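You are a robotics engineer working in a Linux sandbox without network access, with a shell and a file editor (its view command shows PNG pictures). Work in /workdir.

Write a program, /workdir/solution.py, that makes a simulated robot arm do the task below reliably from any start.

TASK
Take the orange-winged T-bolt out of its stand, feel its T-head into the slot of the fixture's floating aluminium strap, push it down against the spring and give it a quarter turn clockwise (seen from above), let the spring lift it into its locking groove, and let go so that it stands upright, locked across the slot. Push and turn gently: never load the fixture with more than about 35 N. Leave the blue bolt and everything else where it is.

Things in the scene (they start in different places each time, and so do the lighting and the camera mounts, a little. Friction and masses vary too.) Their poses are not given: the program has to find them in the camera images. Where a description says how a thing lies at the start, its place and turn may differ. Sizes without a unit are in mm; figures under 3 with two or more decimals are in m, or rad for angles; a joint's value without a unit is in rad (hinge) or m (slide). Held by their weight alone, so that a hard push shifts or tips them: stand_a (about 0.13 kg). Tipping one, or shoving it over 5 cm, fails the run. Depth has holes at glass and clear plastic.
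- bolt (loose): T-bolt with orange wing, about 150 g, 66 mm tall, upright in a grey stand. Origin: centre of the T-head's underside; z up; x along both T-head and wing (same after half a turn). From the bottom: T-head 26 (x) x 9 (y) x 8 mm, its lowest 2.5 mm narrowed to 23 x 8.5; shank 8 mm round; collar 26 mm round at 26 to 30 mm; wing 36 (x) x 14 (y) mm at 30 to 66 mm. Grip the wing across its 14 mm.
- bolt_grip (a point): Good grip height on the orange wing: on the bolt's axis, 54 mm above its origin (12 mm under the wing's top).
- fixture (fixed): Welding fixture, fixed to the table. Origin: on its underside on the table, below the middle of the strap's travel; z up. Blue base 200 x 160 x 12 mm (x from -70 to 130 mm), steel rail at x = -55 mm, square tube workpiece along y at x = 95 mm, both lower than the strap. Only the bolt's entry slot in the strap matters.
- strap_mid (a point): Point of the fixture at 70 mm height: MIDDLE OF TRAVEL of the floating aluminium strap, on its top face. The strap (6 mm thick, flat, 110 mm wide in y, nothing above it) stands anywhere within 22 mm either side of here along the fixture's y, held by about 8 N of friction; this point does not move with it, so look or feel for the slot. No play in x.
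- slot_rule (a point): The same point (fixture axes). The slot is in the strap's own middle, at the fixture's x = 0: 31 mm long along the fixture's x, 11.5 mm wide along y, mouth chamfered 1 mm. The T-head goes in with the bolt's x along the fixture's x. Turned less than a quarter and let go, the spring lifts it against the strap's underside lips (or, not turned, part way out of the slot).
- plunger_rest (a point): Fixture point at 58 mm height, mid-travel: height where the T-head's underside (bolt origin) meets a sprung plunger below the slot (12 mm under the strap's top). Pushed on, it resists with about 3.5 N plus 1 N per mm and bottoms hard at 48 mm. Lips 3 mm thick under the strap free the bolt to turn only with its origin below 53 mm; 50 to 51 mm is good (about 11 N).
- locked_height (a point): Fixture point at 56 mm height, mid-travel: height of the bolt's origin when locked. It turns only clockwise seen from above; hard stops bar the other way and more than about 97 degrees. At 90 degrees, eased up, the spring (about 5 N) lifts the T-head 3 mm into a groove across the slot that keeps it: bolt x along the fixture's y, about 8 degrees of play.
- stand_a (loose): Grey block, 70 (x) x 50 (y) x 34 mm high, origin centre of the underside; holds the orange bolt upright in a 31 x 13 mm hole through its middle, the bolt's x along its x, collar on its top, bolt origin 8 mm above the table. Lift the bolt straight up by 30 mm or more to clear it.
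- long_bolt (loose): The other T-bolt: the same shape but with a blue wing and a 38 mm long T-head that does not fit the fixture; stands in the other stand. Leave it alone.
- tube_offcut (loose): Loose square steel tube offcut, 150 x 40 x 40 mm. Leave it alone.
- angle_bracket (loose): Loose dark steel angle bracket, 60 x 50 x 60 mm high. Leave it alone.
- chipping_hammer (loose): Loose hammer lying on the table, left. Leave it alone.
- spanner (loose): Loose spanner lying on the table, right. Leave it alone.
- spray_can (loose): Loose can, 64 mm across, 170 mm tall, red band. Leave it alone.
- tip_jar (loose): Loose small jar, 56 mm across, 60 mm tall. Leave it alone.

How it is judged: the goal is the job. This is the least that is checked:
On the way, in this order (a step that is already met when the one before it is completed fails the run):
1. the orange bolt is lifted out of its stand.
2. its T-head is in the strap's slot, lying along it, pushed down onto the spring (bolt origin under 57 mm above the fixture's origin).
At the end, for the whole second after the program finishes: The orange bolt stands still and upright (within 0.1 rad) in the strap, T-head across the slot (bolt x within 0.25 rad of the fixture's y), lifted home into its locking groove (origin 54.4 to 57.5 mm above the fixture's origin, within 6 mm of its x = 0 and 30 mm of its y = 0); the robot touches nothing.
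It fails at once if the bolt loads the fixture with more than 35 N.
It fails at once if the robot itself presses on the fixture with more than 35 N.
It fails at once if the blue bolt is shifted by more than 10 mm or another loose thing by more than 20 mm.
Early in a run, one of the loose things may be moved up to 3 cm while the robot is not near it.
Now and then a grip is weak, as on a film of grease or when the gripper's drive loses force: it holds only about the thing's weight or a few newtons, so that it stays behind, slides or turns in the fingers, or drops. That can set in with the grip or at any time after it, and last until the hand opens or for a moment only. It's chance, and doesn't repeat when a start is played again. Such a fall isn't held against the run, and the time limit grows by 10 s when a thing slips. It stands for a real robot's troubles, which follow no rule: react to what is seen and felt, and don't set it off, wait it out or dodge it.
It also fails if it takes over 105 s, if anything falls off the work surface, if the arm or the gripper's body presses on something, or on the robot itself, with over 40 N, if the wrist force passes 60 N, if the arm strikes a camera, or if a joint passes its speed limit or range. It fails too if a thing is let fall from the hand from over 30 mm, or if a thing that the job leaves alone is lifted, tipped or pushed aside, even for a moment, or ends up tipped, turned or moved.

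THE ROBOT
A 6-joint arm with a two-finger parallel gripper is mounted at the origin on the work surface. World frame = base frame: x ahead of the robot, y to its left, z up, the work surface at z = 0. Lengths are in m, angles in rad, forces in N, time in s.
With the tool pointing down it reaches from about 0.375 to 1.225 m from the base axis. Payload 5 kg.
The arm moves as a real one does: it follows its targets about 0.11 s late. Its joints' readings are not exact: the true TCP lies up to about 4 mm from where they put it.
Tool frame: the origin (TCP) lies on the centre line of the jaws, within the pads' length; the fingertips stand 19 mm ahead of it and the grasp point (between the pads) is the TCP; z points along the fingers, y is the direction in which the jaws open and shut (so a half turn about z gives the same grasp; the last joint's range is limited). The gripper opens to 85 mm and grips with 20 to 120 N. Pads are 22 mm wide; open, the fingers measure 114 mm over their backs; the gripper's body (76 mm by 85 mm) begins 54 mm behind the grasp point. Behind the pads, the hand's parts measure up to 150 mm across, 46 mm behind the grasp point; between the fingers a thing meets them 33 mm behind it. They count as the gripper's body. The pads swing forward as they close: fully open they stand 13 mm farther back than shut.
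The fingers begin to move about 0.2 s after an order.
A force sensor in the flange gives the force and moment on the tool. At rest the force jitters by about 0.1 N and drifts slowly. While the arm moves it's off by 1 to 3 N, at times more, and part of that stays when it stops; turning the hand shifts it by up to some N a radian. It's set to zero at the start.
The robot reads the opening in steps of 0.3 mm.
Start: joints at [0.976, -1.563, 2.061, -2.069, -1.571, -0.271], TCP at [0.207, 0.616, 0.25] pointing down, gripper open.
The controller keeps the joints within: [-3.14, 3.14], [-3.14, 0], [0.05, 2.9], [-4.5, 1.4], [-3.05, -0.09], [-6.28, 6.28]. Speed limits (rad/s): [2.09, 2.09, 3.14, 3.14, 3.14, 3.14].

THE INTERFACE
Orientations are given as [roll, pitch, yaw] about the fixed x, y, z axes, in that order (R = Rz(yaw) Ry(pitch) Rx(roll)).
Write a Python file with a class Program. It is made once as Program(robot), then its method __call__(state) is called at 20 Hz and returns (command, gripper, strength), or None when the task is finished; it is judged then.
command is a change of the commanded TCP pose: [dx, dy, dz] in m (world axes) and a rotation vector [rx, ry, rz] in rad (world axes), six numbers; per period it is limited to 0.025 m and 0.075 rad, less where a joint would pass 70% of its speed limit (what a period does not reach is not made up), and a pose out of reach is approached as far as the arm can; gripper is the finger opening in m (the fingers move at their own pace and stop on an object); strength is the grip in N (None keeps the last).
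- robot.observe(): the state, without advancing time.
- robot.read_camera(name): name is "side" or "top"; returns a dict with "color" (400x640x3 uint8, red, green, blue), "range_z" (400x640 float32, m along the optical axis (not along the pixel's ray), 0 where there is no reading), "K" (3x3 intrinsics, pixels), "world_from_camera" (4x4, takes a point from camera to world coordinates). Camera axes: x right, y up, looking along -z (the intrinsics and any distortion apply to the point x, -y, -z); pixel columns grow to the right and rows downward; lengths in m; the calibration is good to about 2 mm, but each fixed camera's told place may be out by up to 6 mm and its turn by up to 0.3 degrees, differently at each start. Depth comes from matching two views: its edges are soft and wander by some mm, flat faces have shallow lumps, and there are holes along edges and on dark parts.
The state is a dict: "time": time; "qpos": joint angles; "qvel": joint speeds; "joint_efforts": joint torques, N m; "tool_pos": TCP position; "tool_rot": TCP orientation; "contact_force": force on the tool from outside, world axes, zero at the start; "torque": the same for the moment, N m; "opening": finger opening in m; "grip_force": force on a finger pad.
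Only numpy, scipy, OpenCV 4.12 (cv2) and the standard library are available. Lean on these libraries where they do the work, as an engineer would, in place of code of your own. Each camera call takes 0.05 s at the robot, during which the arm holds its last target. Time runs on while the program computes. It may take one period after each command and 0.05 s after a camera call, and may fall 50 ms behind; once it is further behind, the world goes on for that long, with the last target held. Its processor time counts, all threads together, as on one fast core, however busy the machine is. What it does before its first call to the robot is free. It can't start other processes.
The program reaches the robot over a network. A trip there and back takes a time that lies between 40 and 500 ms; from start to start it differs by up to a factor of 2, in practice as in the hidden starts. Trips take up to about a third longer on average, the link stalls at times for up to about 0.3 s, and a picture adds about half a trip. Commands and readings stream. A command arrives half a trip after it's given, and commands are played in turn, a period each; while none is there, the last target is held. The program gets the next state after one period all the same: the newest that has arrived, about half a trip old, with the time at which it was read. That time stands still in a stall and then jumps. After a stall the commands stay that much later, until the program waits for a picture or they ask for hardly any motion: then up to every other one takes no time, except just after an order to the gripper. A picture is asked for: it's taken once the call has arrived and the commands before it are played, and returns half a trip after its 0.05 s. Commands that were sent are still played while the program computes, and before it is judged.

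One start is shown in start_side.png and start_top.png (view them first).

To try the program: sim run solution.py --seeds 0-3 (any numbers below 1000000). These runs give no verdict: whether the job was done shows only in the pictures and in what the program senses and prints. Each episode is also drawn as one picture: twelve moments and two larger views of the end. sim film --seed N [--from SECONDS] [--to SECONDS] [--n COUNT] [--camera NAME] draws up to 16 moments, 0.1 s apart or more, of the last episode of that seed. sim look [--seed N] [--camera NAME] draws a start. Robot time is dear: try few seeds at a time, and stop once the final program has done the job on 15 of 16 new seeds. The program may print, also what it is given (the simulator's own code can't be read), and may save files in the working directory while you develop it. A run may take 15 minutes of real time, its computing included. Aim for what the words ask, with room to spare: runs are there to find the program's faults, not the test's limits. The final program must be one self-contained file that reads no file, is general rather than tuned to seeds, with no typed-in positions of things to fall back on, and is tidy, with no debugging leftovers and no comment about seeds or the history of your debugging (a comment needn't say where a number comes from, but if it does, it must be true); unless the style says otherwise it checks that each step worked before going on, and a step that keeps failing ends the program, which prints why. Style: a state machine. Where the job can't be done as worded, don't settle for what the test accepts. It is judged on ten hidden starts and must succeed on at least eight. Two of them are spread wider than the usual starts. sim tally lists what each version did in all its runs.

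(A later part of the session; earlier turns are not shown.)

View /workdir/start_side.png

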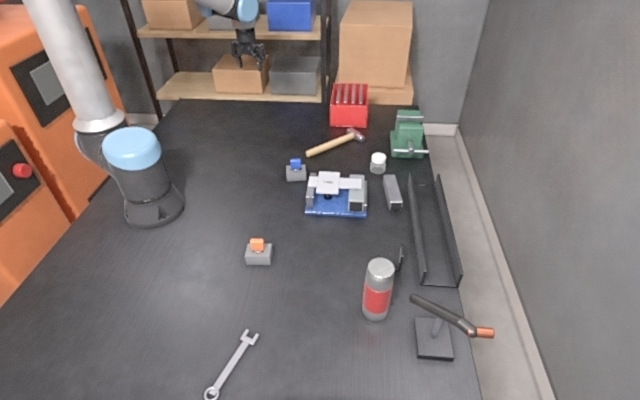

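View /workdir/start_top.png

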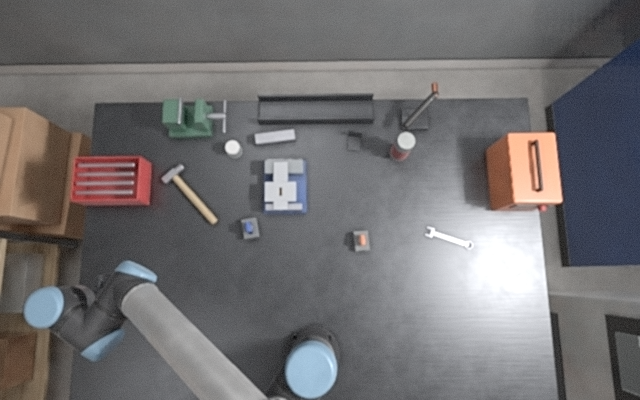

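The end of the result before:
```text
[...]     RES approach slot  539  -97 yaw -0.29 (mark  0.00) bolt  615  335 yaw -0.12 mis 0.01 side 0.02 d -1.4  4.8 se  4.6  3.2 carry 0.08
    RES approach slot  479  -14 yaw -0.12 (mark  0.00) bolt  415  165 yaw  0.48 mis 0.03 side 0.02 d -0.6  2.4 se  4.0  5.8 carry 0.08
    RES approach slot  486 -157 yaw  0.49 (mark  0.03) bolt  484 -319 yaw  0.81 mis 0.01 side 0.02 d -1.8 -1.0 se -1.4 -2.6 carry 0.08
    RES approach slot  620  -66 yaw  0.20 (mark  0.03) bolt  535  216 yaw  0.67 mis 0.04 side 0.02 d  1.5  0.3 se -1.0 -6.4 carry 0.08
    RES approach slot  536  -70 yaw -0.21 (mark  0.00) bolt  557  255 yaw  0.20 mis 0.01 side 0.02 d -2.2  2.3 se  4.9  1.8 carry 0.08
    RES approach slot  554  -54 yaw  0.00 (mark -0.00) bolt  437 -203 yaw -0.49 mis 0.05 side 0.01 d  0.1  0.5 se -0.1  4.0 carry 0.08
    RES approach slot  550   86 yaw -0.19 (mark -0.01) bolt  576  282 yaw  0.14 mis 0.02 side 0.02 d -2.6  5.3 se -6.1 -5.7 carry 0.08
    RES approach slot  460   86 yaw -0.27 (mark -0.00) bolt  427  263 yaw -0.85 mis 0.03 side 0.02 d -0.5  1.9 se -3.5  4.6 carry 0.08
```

```bash
cd /workdir && python -c "import ast;ast.parse(open('solution.py').read())" && wc -l solution.py && sim run solution.py --seeds 100-103
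```

```bash
cd /workdir && sed -n 1,520p solution.py
```

```bash
cd /workdir && sed -n 520,1040p solution.py
```

```text
1027 solution.py
seed 100: ran (37.2 s, 0.13 s of it while the program computed)
  peaks (forces smoothed over 0.04 s; joint_speed as a share of its limit): {'wrist_N': 9.62, 'joint_speed': 0.34}
  printed:
      0.0 s  survey
      0.9 s  approach
      5.2 s  grasp
      7.6 s  lift
      9.0 s  carry
     12.5 s  insert
     18.7 s  push
     21.3 s  turn
     26.0 s  seat
     29.1 s  withdraw
     34.4 s  survey
    The bolt stands locked across the slot.
seed 101: ran (43.09 s, 0.12 s of it while the program computed)
  peaks (forces smoothed over 0.04 s; joint_speed as a share of its limit): {'wrist_N': 16.65, 'joint_speed': 0.33}
  printed:
      0.0 s  survey
      0.7 s  approach
      6.1 s  grasp
      8.3 s  lift
      9.8 s  carry
     12.2 s  insert
     20.2 s    the head is held up
     20.2 s  search
     23.2 s  insert
     26.6 s  push
     28.9 s  turn
     33.4 s  seat
     35.9 s  withdraw
     40.6 s  survey
    The bolt stands locked across the slot.
seed 102: ran (42.56 s, 0.07 s of it while the program computed)
  peaks (forces smoothed over 0.04 s; joint_speed as a share of its limit): {'wrist_N': 11.71, 'joint_speed': 0.44}
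  printed:
      0.0 s  survey
      0.8 s  approach
      6.7 s  grasp
      9.2 s  lift
     10.6 s  carry
     14.1 s  insert
     17.4 s    the head is held up
     17.4 s  search
     20.8 s  insert
     24.9 s  push
     27.5 s  turn
     32.0 s  seat
     34.8 s  withdraw
     39.8 s  survey
    The bolt stands locked across the slot.
seed 103: ran (36.33 s, 0.12 s of it while the program computed)
  peaks (forces smoothed over 0.04 s; joint_speed as a share of its limit): {'wrist_N': 10.07, 'joint_speed': 0.35}
  printed:
      0.0 s  survey
      0.6 s  approach
      4.0 s  grasp
      6.2 s  lift
      7.3 s    the grip has weakened
      7.3 s  reopen
      8.1 s  grasp
      9.6 s  lift
     10.9 s  carry
     15.1 s  insert
     20.6 s  push
     22.9 s  turn
     27.0 s  seat
     29.2 s  withdraw
     33.9 s  survey
    The bolt stands locked across the slot.
seed 100 drawn, picture: /workdir/pics/film_95_100.png
seed 101 drawn, picture: /workdir/pics/film_95_101.png
seed 102 drawn, picture: /workdir/pics/film_95_102.png
seed 103 drawn, picture: /workdir/pics/film_95_103.png
4 run
```

```text
"""Lock the orange T-bolt in the fixture's strap. Units: m, rad, N, s.

The usual way through the states is
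    survey, approach, grasp, lift, carry, insert, (search, insert,) push, turn, seat, withdraw, survey.
Cameras bring the head to within a few mm of the slot; the rest is done by feel. After a fault the
robot withdraws and surveys again, and goes on from wherever it finds the bolt. A bolt that has fallen
is laid in a clear place (fetch, lay_out), taken with a leaning hand and stood in the slot (stand_up,
insert, set_down), where it can be gripped from above again.
"""
from collections import Counter, namedtuple

import cv2
import numpy as np
from scipy.optimize import least_squares, minimize
from scipy.spatial.transform import Rotation

PERIOD = 0.05
UP = np.array([0.0, 0.0, 1.0])

# The bolt, in its own frame.
WING_HALF = np.array([0.018, 0.007, 0.018])
WING_MID = 0.048
GRIP_AT = 0.054
BOLT_LENGTH = 0.066
BOLT_WEIGHT = 1.5

# The ways it can lie: the slope of its axis (head up), its turn about that axis, the height of the wing's
# middle, and the level widths of wing and head.
Rest = namedtuple("Rest", "slope spin rise width head_width")
FLAT = Rest(0.165, np.pi / 2, 0.010, 0.036, 0.026)
ON_EDGE = Rest(0.0, 0.0, 0.018, 0.014, 0.009)

# Heights of the bolt's origin above the table.
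STAND_Z = 0.008
STAND_TOP_Z = 0.034
STRAP_Z = 0.070
PLUNGER_Z = 0.058
LOCKED_Z = 0.056
TURN_Z = 0.0505

# The fixture.
PLATE_HALF = (0.037, 0.057)   # the strap's wide middle, as the camera sees it
TURN_FORCE = 11.0

# The robot.
CAP_PLACE = np.array([-0.0024, 0.0034, 0.307])   # the wrist's round cap from the TCP, in axes that turn with joint 1
CAP_RADIUS = 0.0452
SENSOR_RISE = 0.255           # the point that moments are given about, behind the TCP
FINGERTIP = 0.019
PAD_HALF = 0.011
FULL_OPENING = 0.085
STRENGTH = 60.0
TRAVEL_Z = 0.25
INNER_REACH = 0.34
LEAN = 0.95                   # of the hand, to take a lying bolt that is to be stood up
LEAD = 0.0012                 # how far the target may run ahead of the hand while feeling with the bolt
FINGER_LEAD = 0.00045         # and with the fingertips, which are much stiffer


def about_z(angle):
    return Rotation.from_rotvec(angle * UP)


def level(bearing):
    """Level unit vector."""
    return np.array([np.cos(bearing), np.sin(bearing), 0.0])


def nearest(angle, reference, period=np.pi):
    """The angle, give or take whole periods, that is nearest to the reference."""
    return angle + period * np.round((reference - angle) / period)


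def at_height(point, z):
    return np.array([point[0], point[1], z])


def hand(yaw, tilt):
    """Tool orientation: pointing down with its x at the yaw, then tilted about the jaws' axis towards that x."""
    return Rotation.from_euler("ZXY", [yaw, np.pi, tilt])


def posture(yaw, rest):
    """Orientation of a bolt: upright (rest None) with its x at the yaw, or lying with its wing towards it."""
    if rest is None:
        return about_z(yaw)
    return Rotation.from_euler("ZYZ", [yaw, np.pi / 2 + rest.slope, rest.spin])


def setback(opening):
    """How much farther back the pads stand at an opening than when shut."""
    return 0.013 * (opening / FULL_OPENING) ** 2


def hand_outline(opening):
    """Points on the outside of the fingers, their links and the gripper's body, in the tool frame."""
    half = opening / 2
    profile = [(half + 0.008, 0.008), (half + 0.014, -0.015), (half + 0.030, -0.033)]
    return np.array([[x, side * y, z] for x in (-PAD_HALF, PAD_HALF) for side in (-1, 1) for y, z in profile]
                    + [[x, y, -0.054] for x in (-0.036, 0.036) for y in (-0.025, 0.025)])


# ---------------------------------------------------------------------------------------- seeing

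Bolt = namedtuple("Bolt", "middle yaw rest misfit")   # the wing's middle, and the arguments of posture()


def disc(size):
    return cv2.getStructuringElement(cv2.MORPH_ELLIPSE, (size, size))


class View:
    """The mean of some frames of one camera. Without a pose, the told one is levelled on the table."""

    def __init__(self, frames, pose=None):
        self.focal = np.diag(frames[0]["K"])[:2]
        self.principal = frames[0]["K"][:2, 2]
        self.color = np.mean([f["color"] for f in frames], axis=0, dtype=np.float32)
        self.grey = self.color.mean(2)
        self.orange = self.color[..., 0] - self.color[..., 2]
        depth = np.array([f["range_z"] for f in frames])
        count = (depth > 0).sum(0)
        depth = np.where(count > 0, depth.sum(0) / np.maximum(count, 1), np.nan)
        local = self.rays(np.stack(np.indices(depth.shape)[::-1], -1)) * depth[..., None]
        self.pose = self.levelled(frames[0]["world_from_camera"], local) if pose is None else pose
        self.eye = self.pose[:3, 3]
        self.points = local @ self.pose[:3, :3].T + self.eye

    @staticmethod
    def levelled(pose, local):
        p = local[::3, ::3].reshape(-1, 3) @ pose[:3, :3].T + pose[:3, 3]
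        p = p[(abs(p[:, 2]) < 0.025) & (p[:, 0] > 0) & (np.hypot(p[:, 0], p[:, 1]) < 0.9)]
        rows = np.c_[p[:, :2] - pose[:2, 3], np.ones(len(p))]
        slope_x, slope_y, rise = least_squares(lambda c: rows @ c - p[:, 2], np.zeros(3), lambda c: rows,
                                               loss="cauchy", f_scale=0.004).x
        pose = pose.copy()
        pose[:3, :3] = Rotation.from_rotvec([-slope_y, slope_x, 0]).as_matrix() @ pose[:3, :3]
        pose[2, 3] -= rise
        return pose

    def rays(self, pixels):
        xy = (pixels - self.principal) / self.focal
        return np.stack([xy[..., 0], -xy[..., 1], -np.ones(xy.shape[:-1])], -1)

    def project(self, points):
        q = (points - self.eye) @ self.pose[:3, :3] * [1, -1, -1]
        return q[..., :2] / q[..., 2:] * self.focal + self.principal

    def unproject(self, pixel, z):
        ray = self.pose[:3, :3] @ self.rays(np.asarray(pixel, float))
        return self.eye + ray * (z - self.eye[2]) / ray[2]

    def sample(self, image, points):
        """Image values at a 2-D array of world points."""
        pixels = self.project(points).astype(np.float32)
        return cv2.remap(image, pixels[..., 0], pixels[..., 1], cv2.INTER_CUBIC, borderMode=cv2.BORDER_REPLICATE)


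def dark_mark(view, centre):
    """Centre and bearing of the slot's dark mouth, from a guess at its centre."""
    span = np.linspace(-0.024, 0.024, 49)
    grid = np.stack([*np.meshgrid(span, span), np.zeros((49, 49))], -1)
    for _ in range(3):
        patch = view.sample(view.grey, centre + grid)
        weight = np.median(patch) - patch
        weight = np.maximum(weight - 0.3 * weight.max(), 1e-9)
        centre = centre + np.average(grid, axis=(0, 1), weights=weight)
    m = cv2.moments(weight)
    return centre, 0.5 * np.arctan2(2 * m["mu11"], m["mu20"] - m["mu02"])


def find_slot(view):
    """Centre and bearing of the slot: a dark mark in a wide face at the strap's height, over a blue base."""
    z = view.points[..., 2]
    face = cv2.morphologyEx((abs(z - STRAP_Z + 0.004) < 0.018).astype(np.uint8), cv2.MORPH_CLOSE, disc(5))
    base = ((view.orange < -20) & (abs(z - 0.012) < 0.02)).astype(np.float32)
    inner = (cv2.erode(face, disc(15)) > 0) & (cv2.blur(base, (61, 61)) > 0.01)
    dark = cv2.GaussianBlur(cv2.morphologyEx(view.grey, cv2.MORPH_BLACKHAT, disc(7)), (0, 0), 1.5)
    _, contrast, _, pixel = cv2.minMaxLoc(dark * inner)
    if contrast < 15:
        return None
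    centre, yaw = dark_mark(view, view.unproject(pixel, STRAP_Z))

    # The plate's outline is longer than the slot's, so it gives the better bearing.
    edges = [([t, s * PLATE_HALF[1], 0], [0, s, 0]) for s in (-1, 1) for t in np.linspace(-0.03, 0.03, 20)]
    edges += [([s * PLATE_HALF[0], k * t, 0], [s, 0, 0])
              for s in (-1, 1) for k in (-1, 1) for t in np.linspace(0.031, 0.05, 7)]
    spot, outward = np.moveaxis(np.array(edges), 1, 0)
    probes = np.array([spot - 0.002 * outward, spot + 0.002 * outward])

    def misfit(q):
        points = probes @ about_z(yaw + q[2]).as_matrix().T + centre + [q[0], q[1], 0]
        inside, outside = view.sample(view.grey, points)
        return np.mean(outside - inside)

    simplex = np.r_[np.zeros((1, 3)), np.diag([0.002, 0.002, 0.04])]
    q = minimize(misfit, np.zeros(3), method="Nelder-Mead", options={"initial_simplex": simplex, "fatol": 0.02}).x
    return centre + [q[0] / 2, q[1] / 2, 0], yaw + q[2]


def cap_offset(view, centre):
    """Where the top camera sees the wrist's cap, less where it should be; None if it is not clear."""
    away = centre - view.eye
    # On the side towards the camera the cap's skirt blurs its rim.
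    spokes = np.array([level(np.arctan2(away[1], away[0]) + a) for a in np.linspace(-1.9, 1.9, 60)])
    pale_blue = view.grey - view.orange

    def fall(points):
        """How sharply the cap's colour ends, going outwards through the points."""
        return view.sample(pale_blue, points - 0.0015 * spokes) - view.sample(pale_blue, points + 0.0015 * spokes)

    span = np.arange(-0.016, 0.0161, 0.001)
    shifts = np.stack(np.meshgrid(span, span, 0.0), -1).reshape(-1, 1, 3)
    rim = centre + CAP_RADIUS * spokes
    shift = shifts[np.clip(fall(rim + shifts), -30, 30).sum(1).argmax(), 0]
    steps = np.arange(-0.004, 0.004, 0.0002)
    off = steps[fall(rim + shift + steps[:, None, None] * spokes).argmax(0)]
    fit = least_squares(lambda c: spokes[:, :2] @ c - off, np.zeros(2), loss="cauchy", f_scale=0.001)
    return shift + [*fit.x, 0] if np.mean(abs(fit.fun) < 0.0015) > 0.6 else None


def wing_skin():
    """Points on the wing's faces, about its middle, and their normals times their areas."""
    points, patches = [], []
    for axis in range(3):
        ticks = [((np.arange(n) + 0.5) * 2 / n - 1) * half for n, half in zip((8, 4, 8), WING_HALF)]
        for sign in (-1, 1):
            ticks[axis] = [sign * WING_HALF[axis]]
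            face = np.stack(np.meshgrid(*ticks), -1).reshape(-1, 3)
            area = 4 * WING_HALF.prod() / WING_HALF[axis] / len(face)
            points.append(face)
            patches.append(np.tile(sign * area * np.eye(3)[axis], (len(face), 1)))
    return np.concatenate(points), np.concatenate(patches)


class WingMatch:
    """Compares the orange that a view shows near a place with a blurred drawing of the wing."""
    SKIN, PATCHES = wing_skin()
    BLUR = 1.3
    HALF = 16

    def __init__(self, view, near):
        self.view = view
        limit = np.array(view.grey.shape[::-1]) - self.HALF - 1
        col, row = np.clip(np.round(view.project(near)), self.HALF, limit).astype(int)
        span = np.arange(-self.HALF, self.HALF + 1)
        self.cols, self.rows = col + span, row + span
        window = np.ix_(self.rows, self.cols)
        close = cv2.dilate((np.linalg.norm(view.points[window] - near, axis=2) < 0.06).astype(np.uint8), disc(7))
        red, green, blue = np.moveaxis(view.color[window], 2, 0)
        seen = red - blue - 1.5 * np.maximum(green - blue - 0.35 * np.maximum(red - blue, 0), 0)   # tan counts for less
        seen = (np.maximum(seen - np.median(seen), 0) * close).ravel()
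        self.seen = seen / max(np.linalg.norm(seen), 100)

    def residual(self, middle, rot, shown=None):
        points, patches = rot.apply(self.SKIN) + middle, rot.apply(self.PATCHES)
        sight = self.view.eye - points
        light = 0.6 + 0.4 * np.maximum(patches[:, 2], 0) / np.linalg.norm(patches, axis=1)
        weight = np.maximum((patches * sight).sum(1), 0) * light
        if shown:
            weight = weight * shown(points, sight)
        u, v = self.view.project(points).T
        across = np.exp(-0.5 * ((self.cols - u[:, None]) / self.BLUR) ** 2)
        down = np.exp(-0.5 * ((self.rows - v[:, None]) / self.BLUR) ** 2)
        drawn = ((down.T * weight) @ across).ravel()
        return drawn / (np.linalg.norm(drawn) + 1e-12) - self.seen


def fit_wing(view, middle, yaw, rest=None):
    """Shift and turn the wing, at its height, until it matches the view. The misfit runs from 0 to 1."""
    match = WingMatch(view, middle)
    fit = least_squares(lambda q: match.residual(middle + [q[0], q[1], 0], posture(yaw + q[2], rest)),
                        np.zeros(3), x_scale=[0.003, 0.003, 0.2], max_nfev=12)
    return Bolt(middle + [fit.x[0], fit.x[1], 0], yaw + fit.x[2], rest, fit.cost)


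def find_orange(view, floor=None):
    """Pixel and height of the wing: the most orange patch of about its size, low and within reach, or None.

    A floor leaves out all that is lower, which parts a standing wing from a tan thing beside it.
    """
    orange = view.orange - np.median(view.orange[abs(view.points[..., 2]) < 0.01])
    mask = orange > 30 if floor is None else (orange > 30) & (view.points[..., 2] > floor)
    count, labels, stats, _ = cv2.connectedComponentsWithStats(mask.astype(np.uint8))
    found, most = None, 0
    for k in range(1, count):
        if not 25 < stats[k, cv2.CC_STAT_AREA] < 280:
            continue
        patch = np.nonzero(labels == k)
        weight, points = orange[patch], view.points[patch]
        core = (weight > 0.7 * weight.max()) & np.isfinite(points[:, 2])
        if not core.any():
            continue
        red, green, blue = view.color[patch][core].mean(0)
        x, y, z = np.median(points[core], 0)
        hue = (green - blue) / max(red - blue, 1)       # 0 for red, 0.5 for tan
        score = (0.52 - hue) * weight.sum()
        if hue > 0.15 and -0.01 < z < 0.15 and np.hypot(x, y) < 0.95 and score > most:
            found, most = (np.average(np.c_[patch[::-1]], 0, weight), z), score
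    return found


def find_wing(view, pixel, z, rest=None):
    """The wing near a pixel, its middle at height z. Alone it does not tell which way a lying bolt points."""
    middle = view.unproject(pixel, z + 0.006) - 0.006 * UP
    period = np.pi / 2 if rest is FLAT else np.pi
    return min((fit_wing(view, middle, k * period / 3, rest) for k in range(3)), key=lambda bolt: bolt.misfit)


def triangulate(top, side, side_error, bolt):
    """Height of the wing's middle, where the two cameras' lines of sight to it meet."""
    other = fit_wing(side, bolt.middle + side_error, bolt.yaw, bolt.rest)
    if other.misfit > 0.3:
        return bolt.middle[2]
    rays = [(view.eye - seen.middle) / (view.eye - seen.middle)[2] for view, seen in ((top, bolt), (side, other))]
    closing = rays[0] - rays[1]
    return bolt.middle[2] + (other.middle - side_error - bolt.middle) @ closing / (closing @ closing)


def point_head(bolt, views, earlier, errors):
    """Turn a lying wing so that shank and head fall where the views have changed most since the earlier ones."""
    steel = np.array([[x, 0, 0.004] for x in np.linspace(-0.009, 0.009, 5)]
                     + [[0, 0, z] for z in np.linspace(0.008, 0.018, 4)]) - WING_MID * UP
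    changes = [np.clip(np.nan_to_num(now.points[..., 2] - then.points[..., 2]) / 0.01, -1, 1).astype(np.float32)
               + np.minimum(abs(now.grey - then.grey) / 100, 1) for now, then in zip(views, earlier)]

    def change(yaw):
        points = (posture(yaw, bolt.rest).apply(steel) + bolt.middle + 0.003 * UP)[None]
        return sum(view.sample(image, points + error).mean() for view, image, error in zip(views, changes, errors))

    ways = bolt.yaw + np.arange(0, 2 * np.pi, np.pi / 2 if bolt.rest is FLAT else np.pi)
    return fit_wing(views[0], bolt.middle, max(ways, key=change), bolt.rest)


def slide_in_hand(view, tcp, rot):
    """Roughly how far the wing hangs below its place between the pads; None if it cannot be made out."""
    middle = tcp - (GRIP_AT - WING_MID) * UP
    match = WingMatch(view, middle - 0.008 * UP)

    def past_finger(points, sight):
        p, ray = rot.apply(points - tcp, inverse=True), rot.apply(sight, inverse=True)
        shown = np.ones(len(p))
        for face in (WING_HALF[1], WING_HALF[1] + 0.008):
            hit = p + ray * ((face - p[:, 1] * np.sign(ray[:, 1])) / abs(ray[:, 1]))[:, None]
            outside = np.maximum(abs(hit[:, 0]) - PAD_HALF, hit[:, 2] - FINGERTIP)
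            shown = np.minimum(shown, np.clip(0.5 + outside / 0.0045, 0, 1))
        return shown

    def residual(q):
        """q: the wing's offset along the pads, its slide, and the camera's error across its view."""
        drawn = match.residual(middle + rot.apply([q[0], 0, q[1]]) + [q[2], 0, 0], rot, past_finger)
        return np.r_[drawn, q[0] * 40, q[2] * 40]

    fits = [least_squares(residual, [0, start, 0], x_scale=0.003, max_nfev=12) for start in (0.0, 0.015)]
    fit = min(fits, key=lambda f: f.cost)
    return fit.x[1] if fit.cost < 0.3 else None


class Clutter:
    """What stands on the table, as upright columns, leaving out the bolt."""

    def __init__(self, view, bolt):
        p = view.points
        raised = cv2.medianBlur(np.nan_to_num(p[..., 2]).astype(np.float32), 5) > 0.012
        thin = cv2.morphologyEx(view.grey, cv2.MORPH_TOPHAT, disc(9)) > 45
        p = p[(raised | thin) & (p[..., 2] < 0.2) & (p[..., 0] > 0.1) & (np.hypot(p[..., 0], p[..., 1]) < 1.0)]
        axis = bolt.middle + posture(bolt.yaw, bolt.rest).apply(np.outer([-0.04, -0.02, -0.008, 0.008], UP))
        self.tops = p[np.linalg.norm(p[:, None] - axis, axis=2).min(1) > 0.027][::3]

    def gap(self, points):
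        """Least distance from any of the points to a column."""
        offset = np.atleast_2d(points)[:, None] - self.tops
        offset[..., 2] = np.maximum(offset[..., 2], 0)
        return np.sqrt((offset ** 2).sum(2).min())

    def hand_gap(self, tcp, rot):
        """Least distance from the axis of the hand's body and the wrist to a column."""
        return self.gap(tcp - np.outer(np.linspace(0.05, 0.3, 6), rot.apply(UP)))


# ---------------------------------------------------------------------------------------- moving and feeling

class Arm:
    """The commanded pose, and motions made of it. Motions are generators that yield once a period."""

    def __init__(self, state):
        self.time = -1.0
        self.sense(state)
        self.target, self.yaw, self.tilt = self.pos.copy(), state["tool_rot"][2], 0.0
        self.sent = self.pos.copy(), self.rot
        self.jaws = self.opening
        self.zero = np.zeros(6)
        self.tip = GRIP_AT * UP       # the held bolt's origin in the tool frame

    def sense(self, state):
        self.fresh = state["time"] > self.time
        self.time = state["time"]
        self.pos = np.array(state["tool_pos"])
        self.rot = Rotation.from_euler("xyz", state["tool_rot"])
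        self.wrench = np.r_[state["contact_force"], state["torque"]]
        self.swing = state["qpos"][0]
        self.opening = state["opening"]
        self.grip = state["grip_force"]

    def order(self):
        aim = self.aim
        step = np.r_[self.target - self.sent[0], (aim * self.sent[1].inv()).as_rotvec()]
        self.sent = self.target.copy(), aim
        return step, self.jaws, STRENGTH

    @property
    def aim(self):
        return hand(self.yaw, self.tilt)

    @property
    def yaw_felt(self):
        return self.yaw + (self.rot * self.aim.inv()).as_rotvec()[2]

    @property
    def press(self):
        """Upward force on the tool."""
        return self.wrench[2] - self.zero[2]

    @property
    def side(self):
        """Level force on the bolt's head, worked out from the moment, which drifts less than the force."""
        lever = self.rot.apply(self.tip + SENSOR_RISE * UP)
        moment = self.wrench[3:] - self.zero[3:]
        return np.array([moment[1] + lever[0] * self.press, lever[1] * self.press - moment[0], 0]) / lever[2]

    @property
    def twist(self):
        return self.wrench[5] - self.zero[5]

    @property
    def firm(self):
        return self.grip > STRENGTH / 2

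    def wait(self, seconds):
        """Hold still. Returns the mean wrench."""
        end, readings = self.time + seconds, []
        while self.time < end:
            yield
            readings.append(self.wrench)
        return np.mean(readings, 0)

    def settle(self, within=0.0005):
        end = self.time + 1.0
        while self.time < end and (np.linalg.norm(self.target - self.pos) > within
                                   or (self.aim * self.rot.inv()).magnitude() > 0.01):
            yield

    def arrive(self):
        """Settle in free space, making up any motion that the controller has cut short."""
        yield from self.settle()
        if np.linalg.norm(self.target - self.pos) > 0.002 or abs(self.yaw - self.yaw_felt) > 0.02:
            goal, yaw = self.target, self.yaw
            self.target, self.yaw = self.pos.copy(), self.yaw_felt
            self.sent = self.pos.copy(), self.rot
            yield from self.move(goal, yaw, speed=0.1)
            yield from self.settle()

    def tare(self):
        yield from self.settle()
        self.zero = yield from self.wait(0.25)

    def move(self, goal, yaw=None, tilt=None, speed=0.3):
        """Smooth move in cylinder coordinates, so that long moves swing round the base."""
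        a = np.array([np.hypot(*self.target[:2]), np.arctan2(*self.target[1::-1]), self.target[2], self.yaw, self.tilt])
        b = np.array([np.hypot(*goal[:2]), np.arctan2(*goal[1::-1]), goal[2],
                      self.yaw if yaw is None else yaw, self.tilt if tilt is None else tilt])
        length = np.linalg.norm((b - a)[:3] * [1, max(a[0], b[0]), 1])
        swing, turn = abs(b[1] - a[1]), np.linalg.norm((b - a)[3:])
        seconds = max(length / speed, 2 * np.sqrt(length), swing / 0.72, turn / 0.9, (swing + turn) / 1.25, 0.1)
        for t in np.linspace(0, 1, int(np.ceil(seconds / PERIOD)) + 1)[1:]:
            radius, bearing, z, self.yaw, self.tilt = a + t * t * (3 - 2 * t) * (b - a)
            self.target = radius * level(bearing) + z * UP
            yield

    def creep(self, direction, lead=LEAD):
        """One period of a feeling move. Limiting the lead limits the force, however late the readings are."""
        ahead = (self.target - self.pos) @ direction
        self.target = self.target + direction * np.clip(lead - ahead, -0.0006, 0.0003)

    def halt(self, direction, lead=0.0):
        """Take back the part of a feeling move that has not been made yet."""
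        self.target = self.target + direction * (lead - (self.target - self.pos) @ direction)

    def give_way(self, slack=1.0):
        """One period of yielding to the side force."""
        side = self.side
        force = np.linalg.norm(side)
        if self.fresh and force > slack:
            self.target = self.target + side / force * min(0.00035 * (force - slack), 0.004) * PERIOD

    def feel_down(self, floor, lead):
        """Creep down to a touch, or else to the floor's height. Returns whether it touched."""
        while self.press < 3.0 and self.target[2] > floor:
            self.creep(-UP, lead)
            yield
        if self.press < 3.0:
            yield from self.wait(0.3)
        self.halt(-UP)
        return self.press >= 3.0

    def feel_wall(self, direction, reach, until=lambda: False):
        """Creep sideways up to a wall. Returns how far along the direction it is, or None."""
        limit, end = self.pos @ direction + reach, self.time + 1.5 + reach / 0.002
        while self.side @ direction > -3.0 and self.pos @ direction < limit and self.time < end and not until():
            self.creep(direction)
            yield
        self.halt(direction)
        return self.pos @ direction if self.side @ direction <= -3.0 else None

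    def centre_between(self, direction, reach, until=lambda: False):
        """Feel for walls on both sides and go half way between them. Returns whether both were there."""
        start = self.pos @ direction
        ahead = yield from self.feel_wall(direction, reach, until)
        behind = yield from self.feel_wall(-direction, reach + self.pos @ direction - start, until)
        found = ahead is not None and behind is not None
```

```text
        found = ahead is not None and behind is not None
        if not until():
            middle = (ahead - behind) / 2 if found else start
            yield from self.move(self.target + direction * (middle - self.target @ direction), speed=0.02)
            yield from self.settle()
        return found

    def set_jaws(self, opening, yielding=False):
        """Order an opening and wait until the fingers have come to rest."""
        self.jaws = opening
        last, since = self.opening, self.time + 0.4
        while self.time < since + 0.2:
            if abs(self.opening - last) > 0.0005:
                last, since = self.opening, self.time
            if yielding:
                self.give_way(2.0)
            yield

    def spans(self, width):
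        return abs(self.opening - width) < 0.004


# ---------------------------------------------------------------------------------------- the job

class Program:
    """The state machine. Each state is a generator method that returns the next state, or None to finish."""
    MAX_ENTRIES = 10
    JAWS_OPEN = 0.040             # for the standing bolt
    JAWS_SPARE = 0.018            # over the width of a lying one
    # Spots to try, along and across the slot, likeliest first; the head's tip cannot miss the mouth between them.
    SPOTS = sorted(((0.006 * i, 0.0033 * j) for i in range(-2, 3) for j in range(-4, 5)),
                   key=lambda spot: np.hypot(0.9 * spot[0], spot[1]))[1:37]

    def __init__(self, robot):
        self.robot = robot
        self.arm = self.home = self.step = None
        self.entries = Counter()
        self.fault = None
        self.top = self.side = self.first_views = self.clutter = None
        self.slot = self.slot_yaw = None    # places are kept as the top camera sees them
        self.error = np.zeros(3)            # the top camera's place for a thing, less the robot's
        self.side_error = np.zeros(3)       # the side camera's place for the slot, less the top camera's
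        self.bolt = None
        self.in_slot = False                # where the last survey found the bolt
        self.holding = False
        self.inserted = False               # whether the head has been felt in the slot
        self.seated = False                 # and in its groove
        self.plunger_level = None           # TCP height at which a well-held bolt meets the plunger
        self.slide = 0.0                    # how much lower than that the bolt may be hanging
        self.spring = 0.0                   # the spring's force at the end of the turn

    def __call__(self, state):
        if self.arm is None:
            self.arm = Arm(state)
            self.home = self.arm.pos.copy(), self.arm.yaw
            self.enter(self.survey)
        else:
            self.arm.sense(state)
        if self.holding and self.arm.opening < WING_HALF[1]:
            self.enter(self.after("the bolt has left the hand", self.withdraw))
        while self.step is not None:
            try:
                next(self.step)
                return self.arm.order()
            except StopIteration as finished:
                self.enter(finished.value)
        return None

    def enter(self, state):
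        self.step = None
        if state is None:
            return
        name = state.__name__
        self.entries[name] += 1
        if self.entries[name] > self.MAX_ENTRIES:
            print(f"Giving up after {self.MAX_ENTRIES} tries of '{name}': {self.fault}.")
            return
        print(f"{self.arm.time:5.1f} s  {name}")
        self.step = state()

    def after(self, fault, state):
        """Note a fault and pass on the state that deals with it."""
        self.fault = fault
        print(f"{self.arm.time:5.1f} s    {fault}" if state else f"Giving up: {fault}.")
        return state

    def look(self, name, frames=1, pose=None):
        view = View([self.robot.read_camera(name) for _ in range(frames)], pose)
        self.arm.sense(self.robot.observe())
        return view

    def calibrate(self):
        """Match the top camera to the robot where the hand, pointing down, now is."""
        yield from self.arm.arrive()
        view = self.look("top", pose=self.top.pose)
        offset = cap_offset(view, self.arm.pos + about_z(self.arm.swing).apply(CAP_PLACE))
        if offset is not None:
            self.error = 0.85 * offset      # not all that the cap shows is also there at the fingertips

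    def identify(self, pixel, seen_z):
        """How the bolt stands or lies once it has been handled, from its wing's pixel and height in depth."""
        from_slot = np.linalg.norm((self.top.unproject(pixel, seen_z) - self.slot)[:2])
        grounds = (0.0, STRAP_Z) if from_slot < 0.13 else (0.0,)
        rests = [None, FLAT] if seen_z < 0.053 or 0 < seen_z - grounds[-1] < 0.027 else [None]
        bolt = min((find_wing(self.top, pixel, seen_z - 0.006, rest) for rest in rests), key=lambda fit: fit.misfit)
        z = triangulate(self.top, self.side, self.side_error, bolt) if bolt.middle[2] > STRAP_Z else bolt.middle[2]

        in_slot = [(None, PLUNGER_Z + WING_MID)] if from_slot < 0.025 else []
        highest = np.inf if self.seated else STRAP_Z + WING_MID - 0.004
        if in_slot and self.inserted and STRAP_Z + ON_EDGE.rise < z < highest:
            levels = in_slot
        elif bolt.rest is FLAT:
            levels = [(FLAT, ground + FLAT.rise) for ground in grounds]
        else:
            # Standing or on edge, the wing looks the same; its height tells which.
            origins = grounds if STRAP_Z in grounds else (0.0, STAND_TOP_Z)
            levels = (in_slot + [(None, origin + WING_MID) for origin in (STAND_Z, *origins)]
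                      + [(ON_EDGE, ground + ON_EDGE.rise) for ground in grounds])
        rest, usual = min(levels, key=lambda choice: abs(choice[1] - z))
        self.in_slot = self.inserted = (rest, usual) in in_slot
        bolt = find_wing(self.top, pixel, usual if self.in_slot or abs(usual - z) < 0.007 else z, rest)
        if rest is None:
            return bolt
        return point_head(bolt, (self.top, self.side), self.first_views, (np.zeros(3), self.side_error))

    def bolt_has_moved(self, allowed):
        """Whether the side camera, if it saw the wing in the survey, now sees it elsewhere."""
        before = fit_wing(self.side, self.bolt.middle + self.side_error, self.bolt.yaw)
        if before.misfit > 0.3:
            return False
        now = fit_wing(self.look("side", pose=self.side.pose), before.middle, before.yaw)
        return now.misfit > before.misfit + 0.2 or np.linalg.norm(now.middle - before.middle) > allowed

    def carry_height(self, goal):
        """TCP height for carrying the bolt: low, unless something tall stands near the way."""
        low = STRAP_Z + GRIP_AT + 0.035
        way = np.linspace(at_height(self.arm.target, low), at_height(goal, low), 12)
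        tall = self.clutter.tops[self.clutter.tops[:, 2] > 0.1]
        near = np.linalg.norm(way[:, None, :2] - tall[:, :2], axis=2).min(0) < 0.14
        return TRAVEL_Z if near.sum() > 2 else low

    # ---- finding and taking the bolt

    def survey(self):
        """With the arm out of the way, find the slot and the bolt, and see what is left to do."""
        yield from self.arm.settle()
        self.top, self.side = self.look("top", 2), self.look("side")
        seen = find_orange(self.top) or find_orange(self.top, floor=0.04)
        if seen is None:
            return self.after("the orange bolt is not to be seen", self.step_aside)
        pixel, z = seen
        if self.slot is None or np.linalg.norm(self.top.unproject(pixel, z) - self.slot) > 0.1:
            slot = find_slot(self.top)
            if slot is not None:
                self.slot, self.slot_yaw = slot
                self.side_error = dark_mark(self.side, self.slot)[0] - self.slot
            elif self.slot is None:
                return self.after("the slot is not to be seen", self.step_aside)
        if self.first_views is None:
            self.first_views = self.top, self.side
            self.bolt = find_wing(self.top, pixel, STAND_Z + WING_MID)
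        else:
            self.bolt = self.identify(pixel, z)
        if self.bolt.misfit > 0.3:
            return self.after("it is not clear how the bolt stands or lies", self.step_aside)
        self.clutter = Clutter(self.top, self.bolt)
        if self.seated:
            self.seated = False
            if self.in_slot and abs(nearest(self.bolt.yaw - self.slot_yaw - np.pi / 2, 0)) < 0.2:
                print("The bolt stands locked across the slot.")
                return None
            self.after("the bolt has not stayed locked", self.approach)
        return self.fetch if self.bolt.rest else self.approach

    def step_aside(self):
        """Swing the arm a little farther out of the cameras' way."""
        yield from self.arm.move(about_z(0.3).apply(self.home[0]))
        return self.survey

    def approach(self):
        """Hover over the standing bolt and make sure that it has not been moved since the survey."""
        arm, bolt = self.arm, self.bolt
        arm.jaws = self.JAWS_OPEN
        yaw = nearest(bolt.yaw, self.slot_yaw - (0.7 if self.in_slot else 0.0))
        square = nearest(self.slot_yaw, yaw, np.pi / 2)
        if self.in_slot and abs(yaw - square) < 0.2:
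            yaw = square        # slot and groove leave the head less play than the picture's error
        yield from arm.move(at_height(bolt.middle - self.error, TRAVEL_Z), yaw)
        yield from arm.move(bolt.middle - self.error + 0.09 * UP)
        yield from self.calibrate()
        # The hand or its shadow can feign a shift, so the check relents when the survey keeps disagreeing.
        tries = self.entries["approach"]
        if tries <= 2 and self.bolt_has_moved(0.005 * tries):
            return self.after("the bolt has been moved", self.withdraw)
        yield from arm.move(bolt.middle - self.error + 0.055 * UP)
        return self.grasp

    def grasp(self):
        """Grip the wing across its thickness, from above."""
        arm = self.arm
        yield from arm.move(self.bolt.middle - self.error + (GRIP_AT - WING_MID) * UP, speed=0.06)
        arm.tip = GRIP_AT * UP
        yield from arm.tare()
        yield from arm.set_jaws(0.0, yielding=self.in_slot)
        if not arm.spans(2 * WING_HALF[1]):
            return self.after("the fingers have not closed on the wing", self.withdraw)
        if not arm.firm:
            return self.after("the grip is weak", self.reopen)
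        self.holding = True
        self.plunger_level, self.slide = PLUNGER_Z + GRIP_AT, 0.005
        if self.in_slot:
            arm.zero[2] -= BOLT_WEIGHT
            return self.insert
        return self.lift

    def reopen(self):
        """Open the fingers round the standing bolt, to grip it afresh."""
        self.holding = False
        yield from self.arm.set_jaws(self.JAWS_OPEN)
        return self.grasp

    def lift(self):
        """Draw the bolt straight up, unless the grip fails while the stand still guides its head."""
        arm = self.arm
        down = arm.target.copy()
        yield from arm.move(down + 0.015 * UP, speed=0.04)
        yield from arm.settle(0.004)
        if not arm.firm:
            yield from arm.move(down + 0.006 * UP, speed=0.02)
            return self.after("the grip has weakened", self.reopen)
        yield from arm.move(at_height(down, max(self.carry_height(self.slot), down[2] + 0.04)), speed=0.12)
        yield from arm.settle(0.02)
        return self.carry

    def carry(self):
        """Bring the head over the slot, leaving room for any slide that the bolt has made in the hand."""
        arm = self.arm
        yaw = nearest(self.slot_yaw, arm.yaw)
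        yield from arm.move(at_height(self.slot - self.error, arm.target[2]), yaw, speed=0.25)
        yield from arm.move(at_height(arm.target, STRAP_Z + GRIP_AT + 0.035))
        yield from self.calibrate()
        slide = slide_in_hand(self.look("side", pose=self.side.pose), arm.pos + self.error + self.side_error, arm.rot)
        self.slide = 0.022 if slide is None else np.clip(slide - 0.002, 0, 0.028)
        yield from arm.move(self.slot - self.error + (GRIP_AT + self.slide + 0.007) * UP, speed=0.05)
        yield from arm.tare()
        return self.insert

    # ---- feeling the head in, and locking it

    def insert(self):
        """Lower the head until it is deep in the slot and bears on something that gives: the spring."""
        arm = self.arm
        light = lowest = arm.pos[2]
        since = arm.time
        while light - arm.pos[2] < 0.002 or arm.pos[2] > self.plunger_level + self.slide:
            if arm.press < 3.0:
                light = arm.pos[2]
            if arm.pos[2] < lowest - 0.0003:
                lowest, since = arm.pos[2], arm.time
            if arm.pos[2] < self.plunger_level - 0.016:
                return self.after("the spring was not felt", self.withdraw)
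            if arm.time > since + 0.9 and arm.press > 3.0:
                return self.after("the head is held up", self.search)
            arm.creep(-UP, LEAD if arm.press < 7.0 else 0.0007)
            arm.give_way()
            yield
        self.inserted = True
        return self.push if arm.tilt == 0 else self.set_down

    def search(self):
        """Peck at spots round about, until the strap does not bear the head."""
        arm = self.arm
        across = level(self.slot_yaw + np.pi / 2)
        arm.halt(-UP, 0.0004)
        yield from arm.wait(0.35)
        borne = (yield from arm.wait(0.15))[2] - arm.zero[2]
        start, hop = arm.target.copy(), 0.0014 * UP
        yield from arm.move(start + hop)
        yield from arm.settle(0.0003)
        if (yield from arm.feel_wall(across, 0.0033)) is not None:
            yield from arm.move(arm.target - 0.0015 * across)
            return self.after("only the head's narrow tip is in the slot", self.centre)
        for spot in self.SPOTS:
            goal = start + about_z(self.slot_yaw).apply([*spot, 0])
            yield from arm.move(at_height(arm.target, start[2]) + hop)
            yield from arm.move(goal + hop, speed=0.03)
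            yield from arm.wait(0.1)
            yield from arm.move(goal)
            yield from arm.settle(0.0009)
            yield from arm.wait(0.2)
            if (yield from arm.wait(0.1))[2] - arm.zero[2] < 0.45 * borne:
                return self.insert
        yield from arm.move(arm.target + 0.02 * UP)
        return self.after("the slot cannot be felt", None)

    def centre(self):
        """With the head's tip in the mouth, feel for the slot's ends and go to the middle."""
        arm = self.arm
        yield from arm.settle()
        yield from arm.centre_between(level(self.slot_yaw), 0.011)
        return self.insert

    def push(self):
        """Press the bolt down on the spring until its head is under the lips."""
        arm = self.arm
        turn_level = self.plunger_level - (PLUNGER_Z - TURN_Z)
        # The hand's height counts only if the bolt was gripped at a known height, in its stand.
        least, most = (TURN_FORCE, TURN_FORCE) if self.in_slot else (TURN_FORCE - 1.5, TURN_FORCE + 1)
        press, end = 0.0, arm.time + 10
        while press < least or (press < most and arm.pos[2] > turn_level):
            if arm.pos[2] < turn_level - 0.012 or arm.time > end:
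                return self.after("the spring could not be pressed", self.set_down)
            if not arm.firm:
                return self.after("the grip has weakened", self.set_down)
            arm.creep(-UP, LEAD + 0.00002 * press)
            arm.give_way()
            yield
            press += 0.5 * (arm.press - press)
        arm.halt(-UP, 0.0005)
        yield from arm.wait(0.4)
        if not self.in_slot and abs(arm.pos[2] - turn_level) > 0.004:
            return self.after("the bolt has slid in the hand", self.set_down)
        return self.turn

    def turn(self):
        """Turn clockwise until the head is across the slot, keeping it down and yielding sideways."""
        arm = self.arm
        first = arm.yaw
        goal = nearest(self.slot_yaw - np.pi / 2, first - 0.8)
        press, end = arm.press, arm.time + 15
        while arm.yaw_felt > goal + 0.005:
            now = arm.yaw_felt
            if abs(arm.twist) > 0.4 or arm.time > end:
                arm.yaw = now + 0.02
                return self.after("the bolt would not turn", self.set_down)
            if not arm.firm:
                return self.after("the grip has weakened", self.set_down)
            press += 0.3 * (arm.press - press)
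            if press < TURN_FORCE - 2.5:
                if arm.pos[2] < self.plunger_level - 0.02:
                    return self.after("the spring was lost", self.withdraw)
                arm.creep(-UP, 0.001)
            else:
                # Slowly where the lips or the end stop could bar the way, and while a side force lasts.
                lead = 0.05 if now > first - 0.16 or now < goal + 0.15 else 0.18
                lead *= np.clip((8 - np.linalg.norm(arm.side)) / 5, 0, 1)
                arm.yaw = max(goal, arm.yaw - 0.55 * PERIOD, min(arm.yaw, now - lead))
            arm.give_way(2.0)
            yield
        self.spring = press
        return self.seat

    def seat(self):
        """Ease up until the strap takes the spring, and check that the head has risen into the groove."""
        arm = self.arm
        # The spring gives 1 mm for each N, so its force tells how far below the groove's roof the head is.
        home = arm.pos[2] + LOCKED_Z - TURN_Z + 0.001 * (self.spring - TURN_FORCE)
        for _ in range(2):
            end = arm.time + 6
            while arm.press > 1.5 and arm.time < end:
                arm.creep(UP, (0.0007 if arm.pos[2] < home - 0.0015 else 0.0004) - 0.00004 * arm.press)
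                arm.give_way(1.5)
                yield
            arm.halt(UP, -0.0001)
            self.seated = arm.pos[2] > home - 0.001
            if not self.seated:
                # Either it bears on the lips beside the groove, or it is home and has slid in the hand.
                yield from arm.wait(0.4)
                self.seated = yield from arm.centre_between(level(self.slot_yaw), 0.005, lambda: arm.press > 6.0)
            if self.seated:
                return self.withdraw
        return self.after("the head did not rise into its groove", self.withdraw)

    def set_down(self):
        """Take the load off the spring, so that the bolt stands in the slot to be gripped afresh."""
        arm = self.arm
        end = arm.time + 5
        while arm.press > 2.5 and arm.time < end:
            arm.creep(UP, 0.0007)
            arm.give_way()
            yield
        arm.halt(UP)
        return self.withdraw

    def withdraw(self):
        """Let go and take the arm out of the cameras' way."""
        arm = self.arm
        self.holding = False
        yield from arm.set_jaws(np.clip(arm.opening + self.JAWS_SPARE, self.JAWS_OPEN, FULL_OPENING))
        yield from arm.move(at_height(arm.target, TRAVEL_Z), speed=0.2)
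        yield from arm.move(*self.home, tilt=0.0)
        return self.survey

    # ---- a bolt that has fallen

    def lying_grip(self, aim, width, shift=0.0):
        """TCP place with the pads' lowest edge beside the lying wing's middle, or shifted towards the head."""
        edge = aim.apply([-PAD_HALF * np.sign(self.arm.tilt), 0, FINGERTIP - setback(width)])
        place = self.bolt.middle + posture(self.bolt.yaw, self.bolt.rest).apply(-shift * UP)
        return place - self.error - 0.0065 * UP - edge

    def close_on(self, width):
        """Close on the lying bolt, a second time if the grip is weak. Returns whether it is held."""
        arm = self.arm
        yield from arm.settle()
        yield from arm.set_jaws(0.0)
        if arm.spans(width) and not arm.firm:
            yield from arm.set_jaws(width + self.JAWS_SPARE)
            yield from arm.set_jaws(0.0)
        self.holding = arm.spans(width) and arm.firm
        return self.holding

    def fetch(self):
        """Pick the lying bolt up from above: by its wing, or where the hand has no room, its head or its ends."""
        arm, bolt = self.arm, self.bolt
        grips = [(bolt.rest.width, 0.0, 0.0), (bolt.rest.head_width, WING_MID - 0.005, 0.0),
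                 (BOLT_LENGTH, WING_MID - BOLT_LENGTH / 2, np.pi / 2)]

        def room(grip):
            width, shift, turn = grip
            aim = hand(bolt.yaw + turn, 0.0)
            place = self.lying_grip(aim, width, shift)
            outline = aim.apply(hand_outline(width + self.JAWS_SPARE)) + place + self.error
            return min(self.clutter.gap(outline), np.hypot(*place[:2]) - INNER_REACH, 0.012)

        width, shift, turn = grip = max(grips, key=room)
        if room(grip) < 0.005:
            return self.after("the bolt has fallen where the hand has no room", None)
        arm.jaws = width + self.JAWS_SPARE
        yaw = nearest(bolt.yaw + turn, np.arctan2(bolt.middle[1], bolt.middle[0]))
        above = self.lying_grip(hand(yaw, 0.0), width, shift) + 0.11 * UP
        yield from arm.move(at_height(above, TRAVEL_Z), yaw)
        yield from arm.move(above)
        yield from self.calibrate()
        place = self.lying_grip(arm.aim, width, shift)
        yield from arm.move(at_height(place, above[2]))
        if bolt.middle[2] < bolt.rest.rise + 0.003:
            yield from arm.move(place, speed=0.1)
        else:
            # It lies on something whose height only the depth image gives.
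            yield from arm.move(place + 0.005 * UP, speed=0.1)
            yield from arm.tare()
            if (yield from arm.feel_down(place[2], FINGER_LEAD)):
                yield from arm.move(arm.target + 0.0045 * UP)
        if not (yield from self.close_on(width)):
            return self.after("the lying bolt could not be gripped", self.withdraw)
        return self.lay_out

    def lay_out(self):
        """Lay the bolt on the table where there is room for the leaning hand, its wing not towards the base."""
        arm, bolt = self.arm, self.bolt

        def merit(choice):
            spot, yaw = choice
            room = min(self.clutter.gap(spot - 0.01 * level(yaw)), self.clutter.hand_gap(spot, hand(yaw, -LEAN)))
            return (10 * min(room, 0.11) - np.linalg.norm(spot - bolt.middle) / 4
                    - abs(nearest(yaw - bolt.yaw, 0, 2 * np.pi)) / 40)

        spot, yaw = max(((radius * level(bearing) + bolt.rest.rise * UP, bearing + turn)
                         for radius in (0.42, 0.48, 0.54) for bearing in np.arange(-0.9, 1.0, 0.15)
                         for turn in (-1.3, -0.65, 0, 0.65, 1.3)), key=merit)
        turn = nearest(yaw - bolt.yaw, -arm.yaw / 2, 2 * np.pi)      # keeps the last joint within its range
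        down = spot + about_z(turn).apply(arm.target + self.error - bolt.middle)
        height = max(self.carry_height(spot) - 0.03, arm.target[2] + 0.04)
        yield from arm.move(at_height(arm.target, height), speed=0.15)
        yield from arm.move(at_height(down, height), arm.yaw + turn, speed=0.25)
        yield from arm.move(down + 0.005 * UP, speed=0.12)
        yield from arm.tare()
        yield from arm.feel_down(down[2] - 0.002, 0.0007)
        self.holding = False
        yield from arm.set_jaws(arm.opening + self.JAWS_SPARE)
        self.bolt = bolt._replace(middle=spot + self.error, yaw=yaw)
        return self.stand_up

    def stand_up(self):
        """Grip it leaning over the wing's end, then lean the other way to hang it upright over the slot."""
        arm, bolt = self.arm, self.bolt
        width = bolt.rest.width
        yaw = nearest(bolt.yaw, 0.8 * arm.yaw)
        sense = np.sign(np.cos(yaw - bolt.yaw))       # whether the tool's x points to the wing's end
        yield from arm.move(arm.target + 0.04 * UP)
        arm.jaws = width + self.JAWS_SPARE
        yield from arm.move(at_height(bolt.middle - self.error, arm.target[2]), yaw, -sense * LEAN)
        yield from arm.move(self.lying_grip(arm.aim, width), speed=0.06)
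        if not (yield from self.close_on(width)):
            return self.after("the lying bolt could not be gripped", self.withdraw)
        origin = bolt.middle - self.error + posture(bolt.yaw, bolt.rest).apply(-WING_MID * UP)
        arm.tip = arm.aim.apply(origin - arm.target, inverse=True)

        tilt = sense * (np.pi / 2 + bolt.rest.slope - LEAN)
        slot = self.slot - self.error

        def merit(yaw):
            inward = sense * level(yaw) @ slot / np.linalg.norm(slot)    # of the wrist's lean
            room = self.clutter.hand_gap(slot + 0.04 * UP, hand(yaw, tilt))
            return min(room, 0.12) - 0.2 * max(inward - 0.3, 0) - 0.003 * abs(yaw - arm.yaw)

        yaw = max((nearest(self.slot_yaw + bolt.rest.spin + half, arm.yaw / 2, 2 * np.pi) for half in (0, np.pi)),
                  key=merit)
        tcp = slot - hand(yaw, tilt).apply(arm.tip)
        yield from arm.move(at_height(arm.target, self.carry_height(slot)), speed=0.15)
        yield from arm.move(arm.target, tilt=0.0)
        yield from arm.move(at_height(tcp, arm.target[2]), yaw, speed=0.25)
        yield from arm.move(arm.target, tilt=tilt)
        yield from arm.move(tcp + 0.010 * UP, speed=0.08)
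        yield from arm.tare()
        self.plunger_level, self.slide = tcp[2] - (STRAP_Z - PLUNGER_Z), 0.005
        return self.insert
```

View /workdir/pics/film_95_101.png

View /workdir/pics/film_95_103.png

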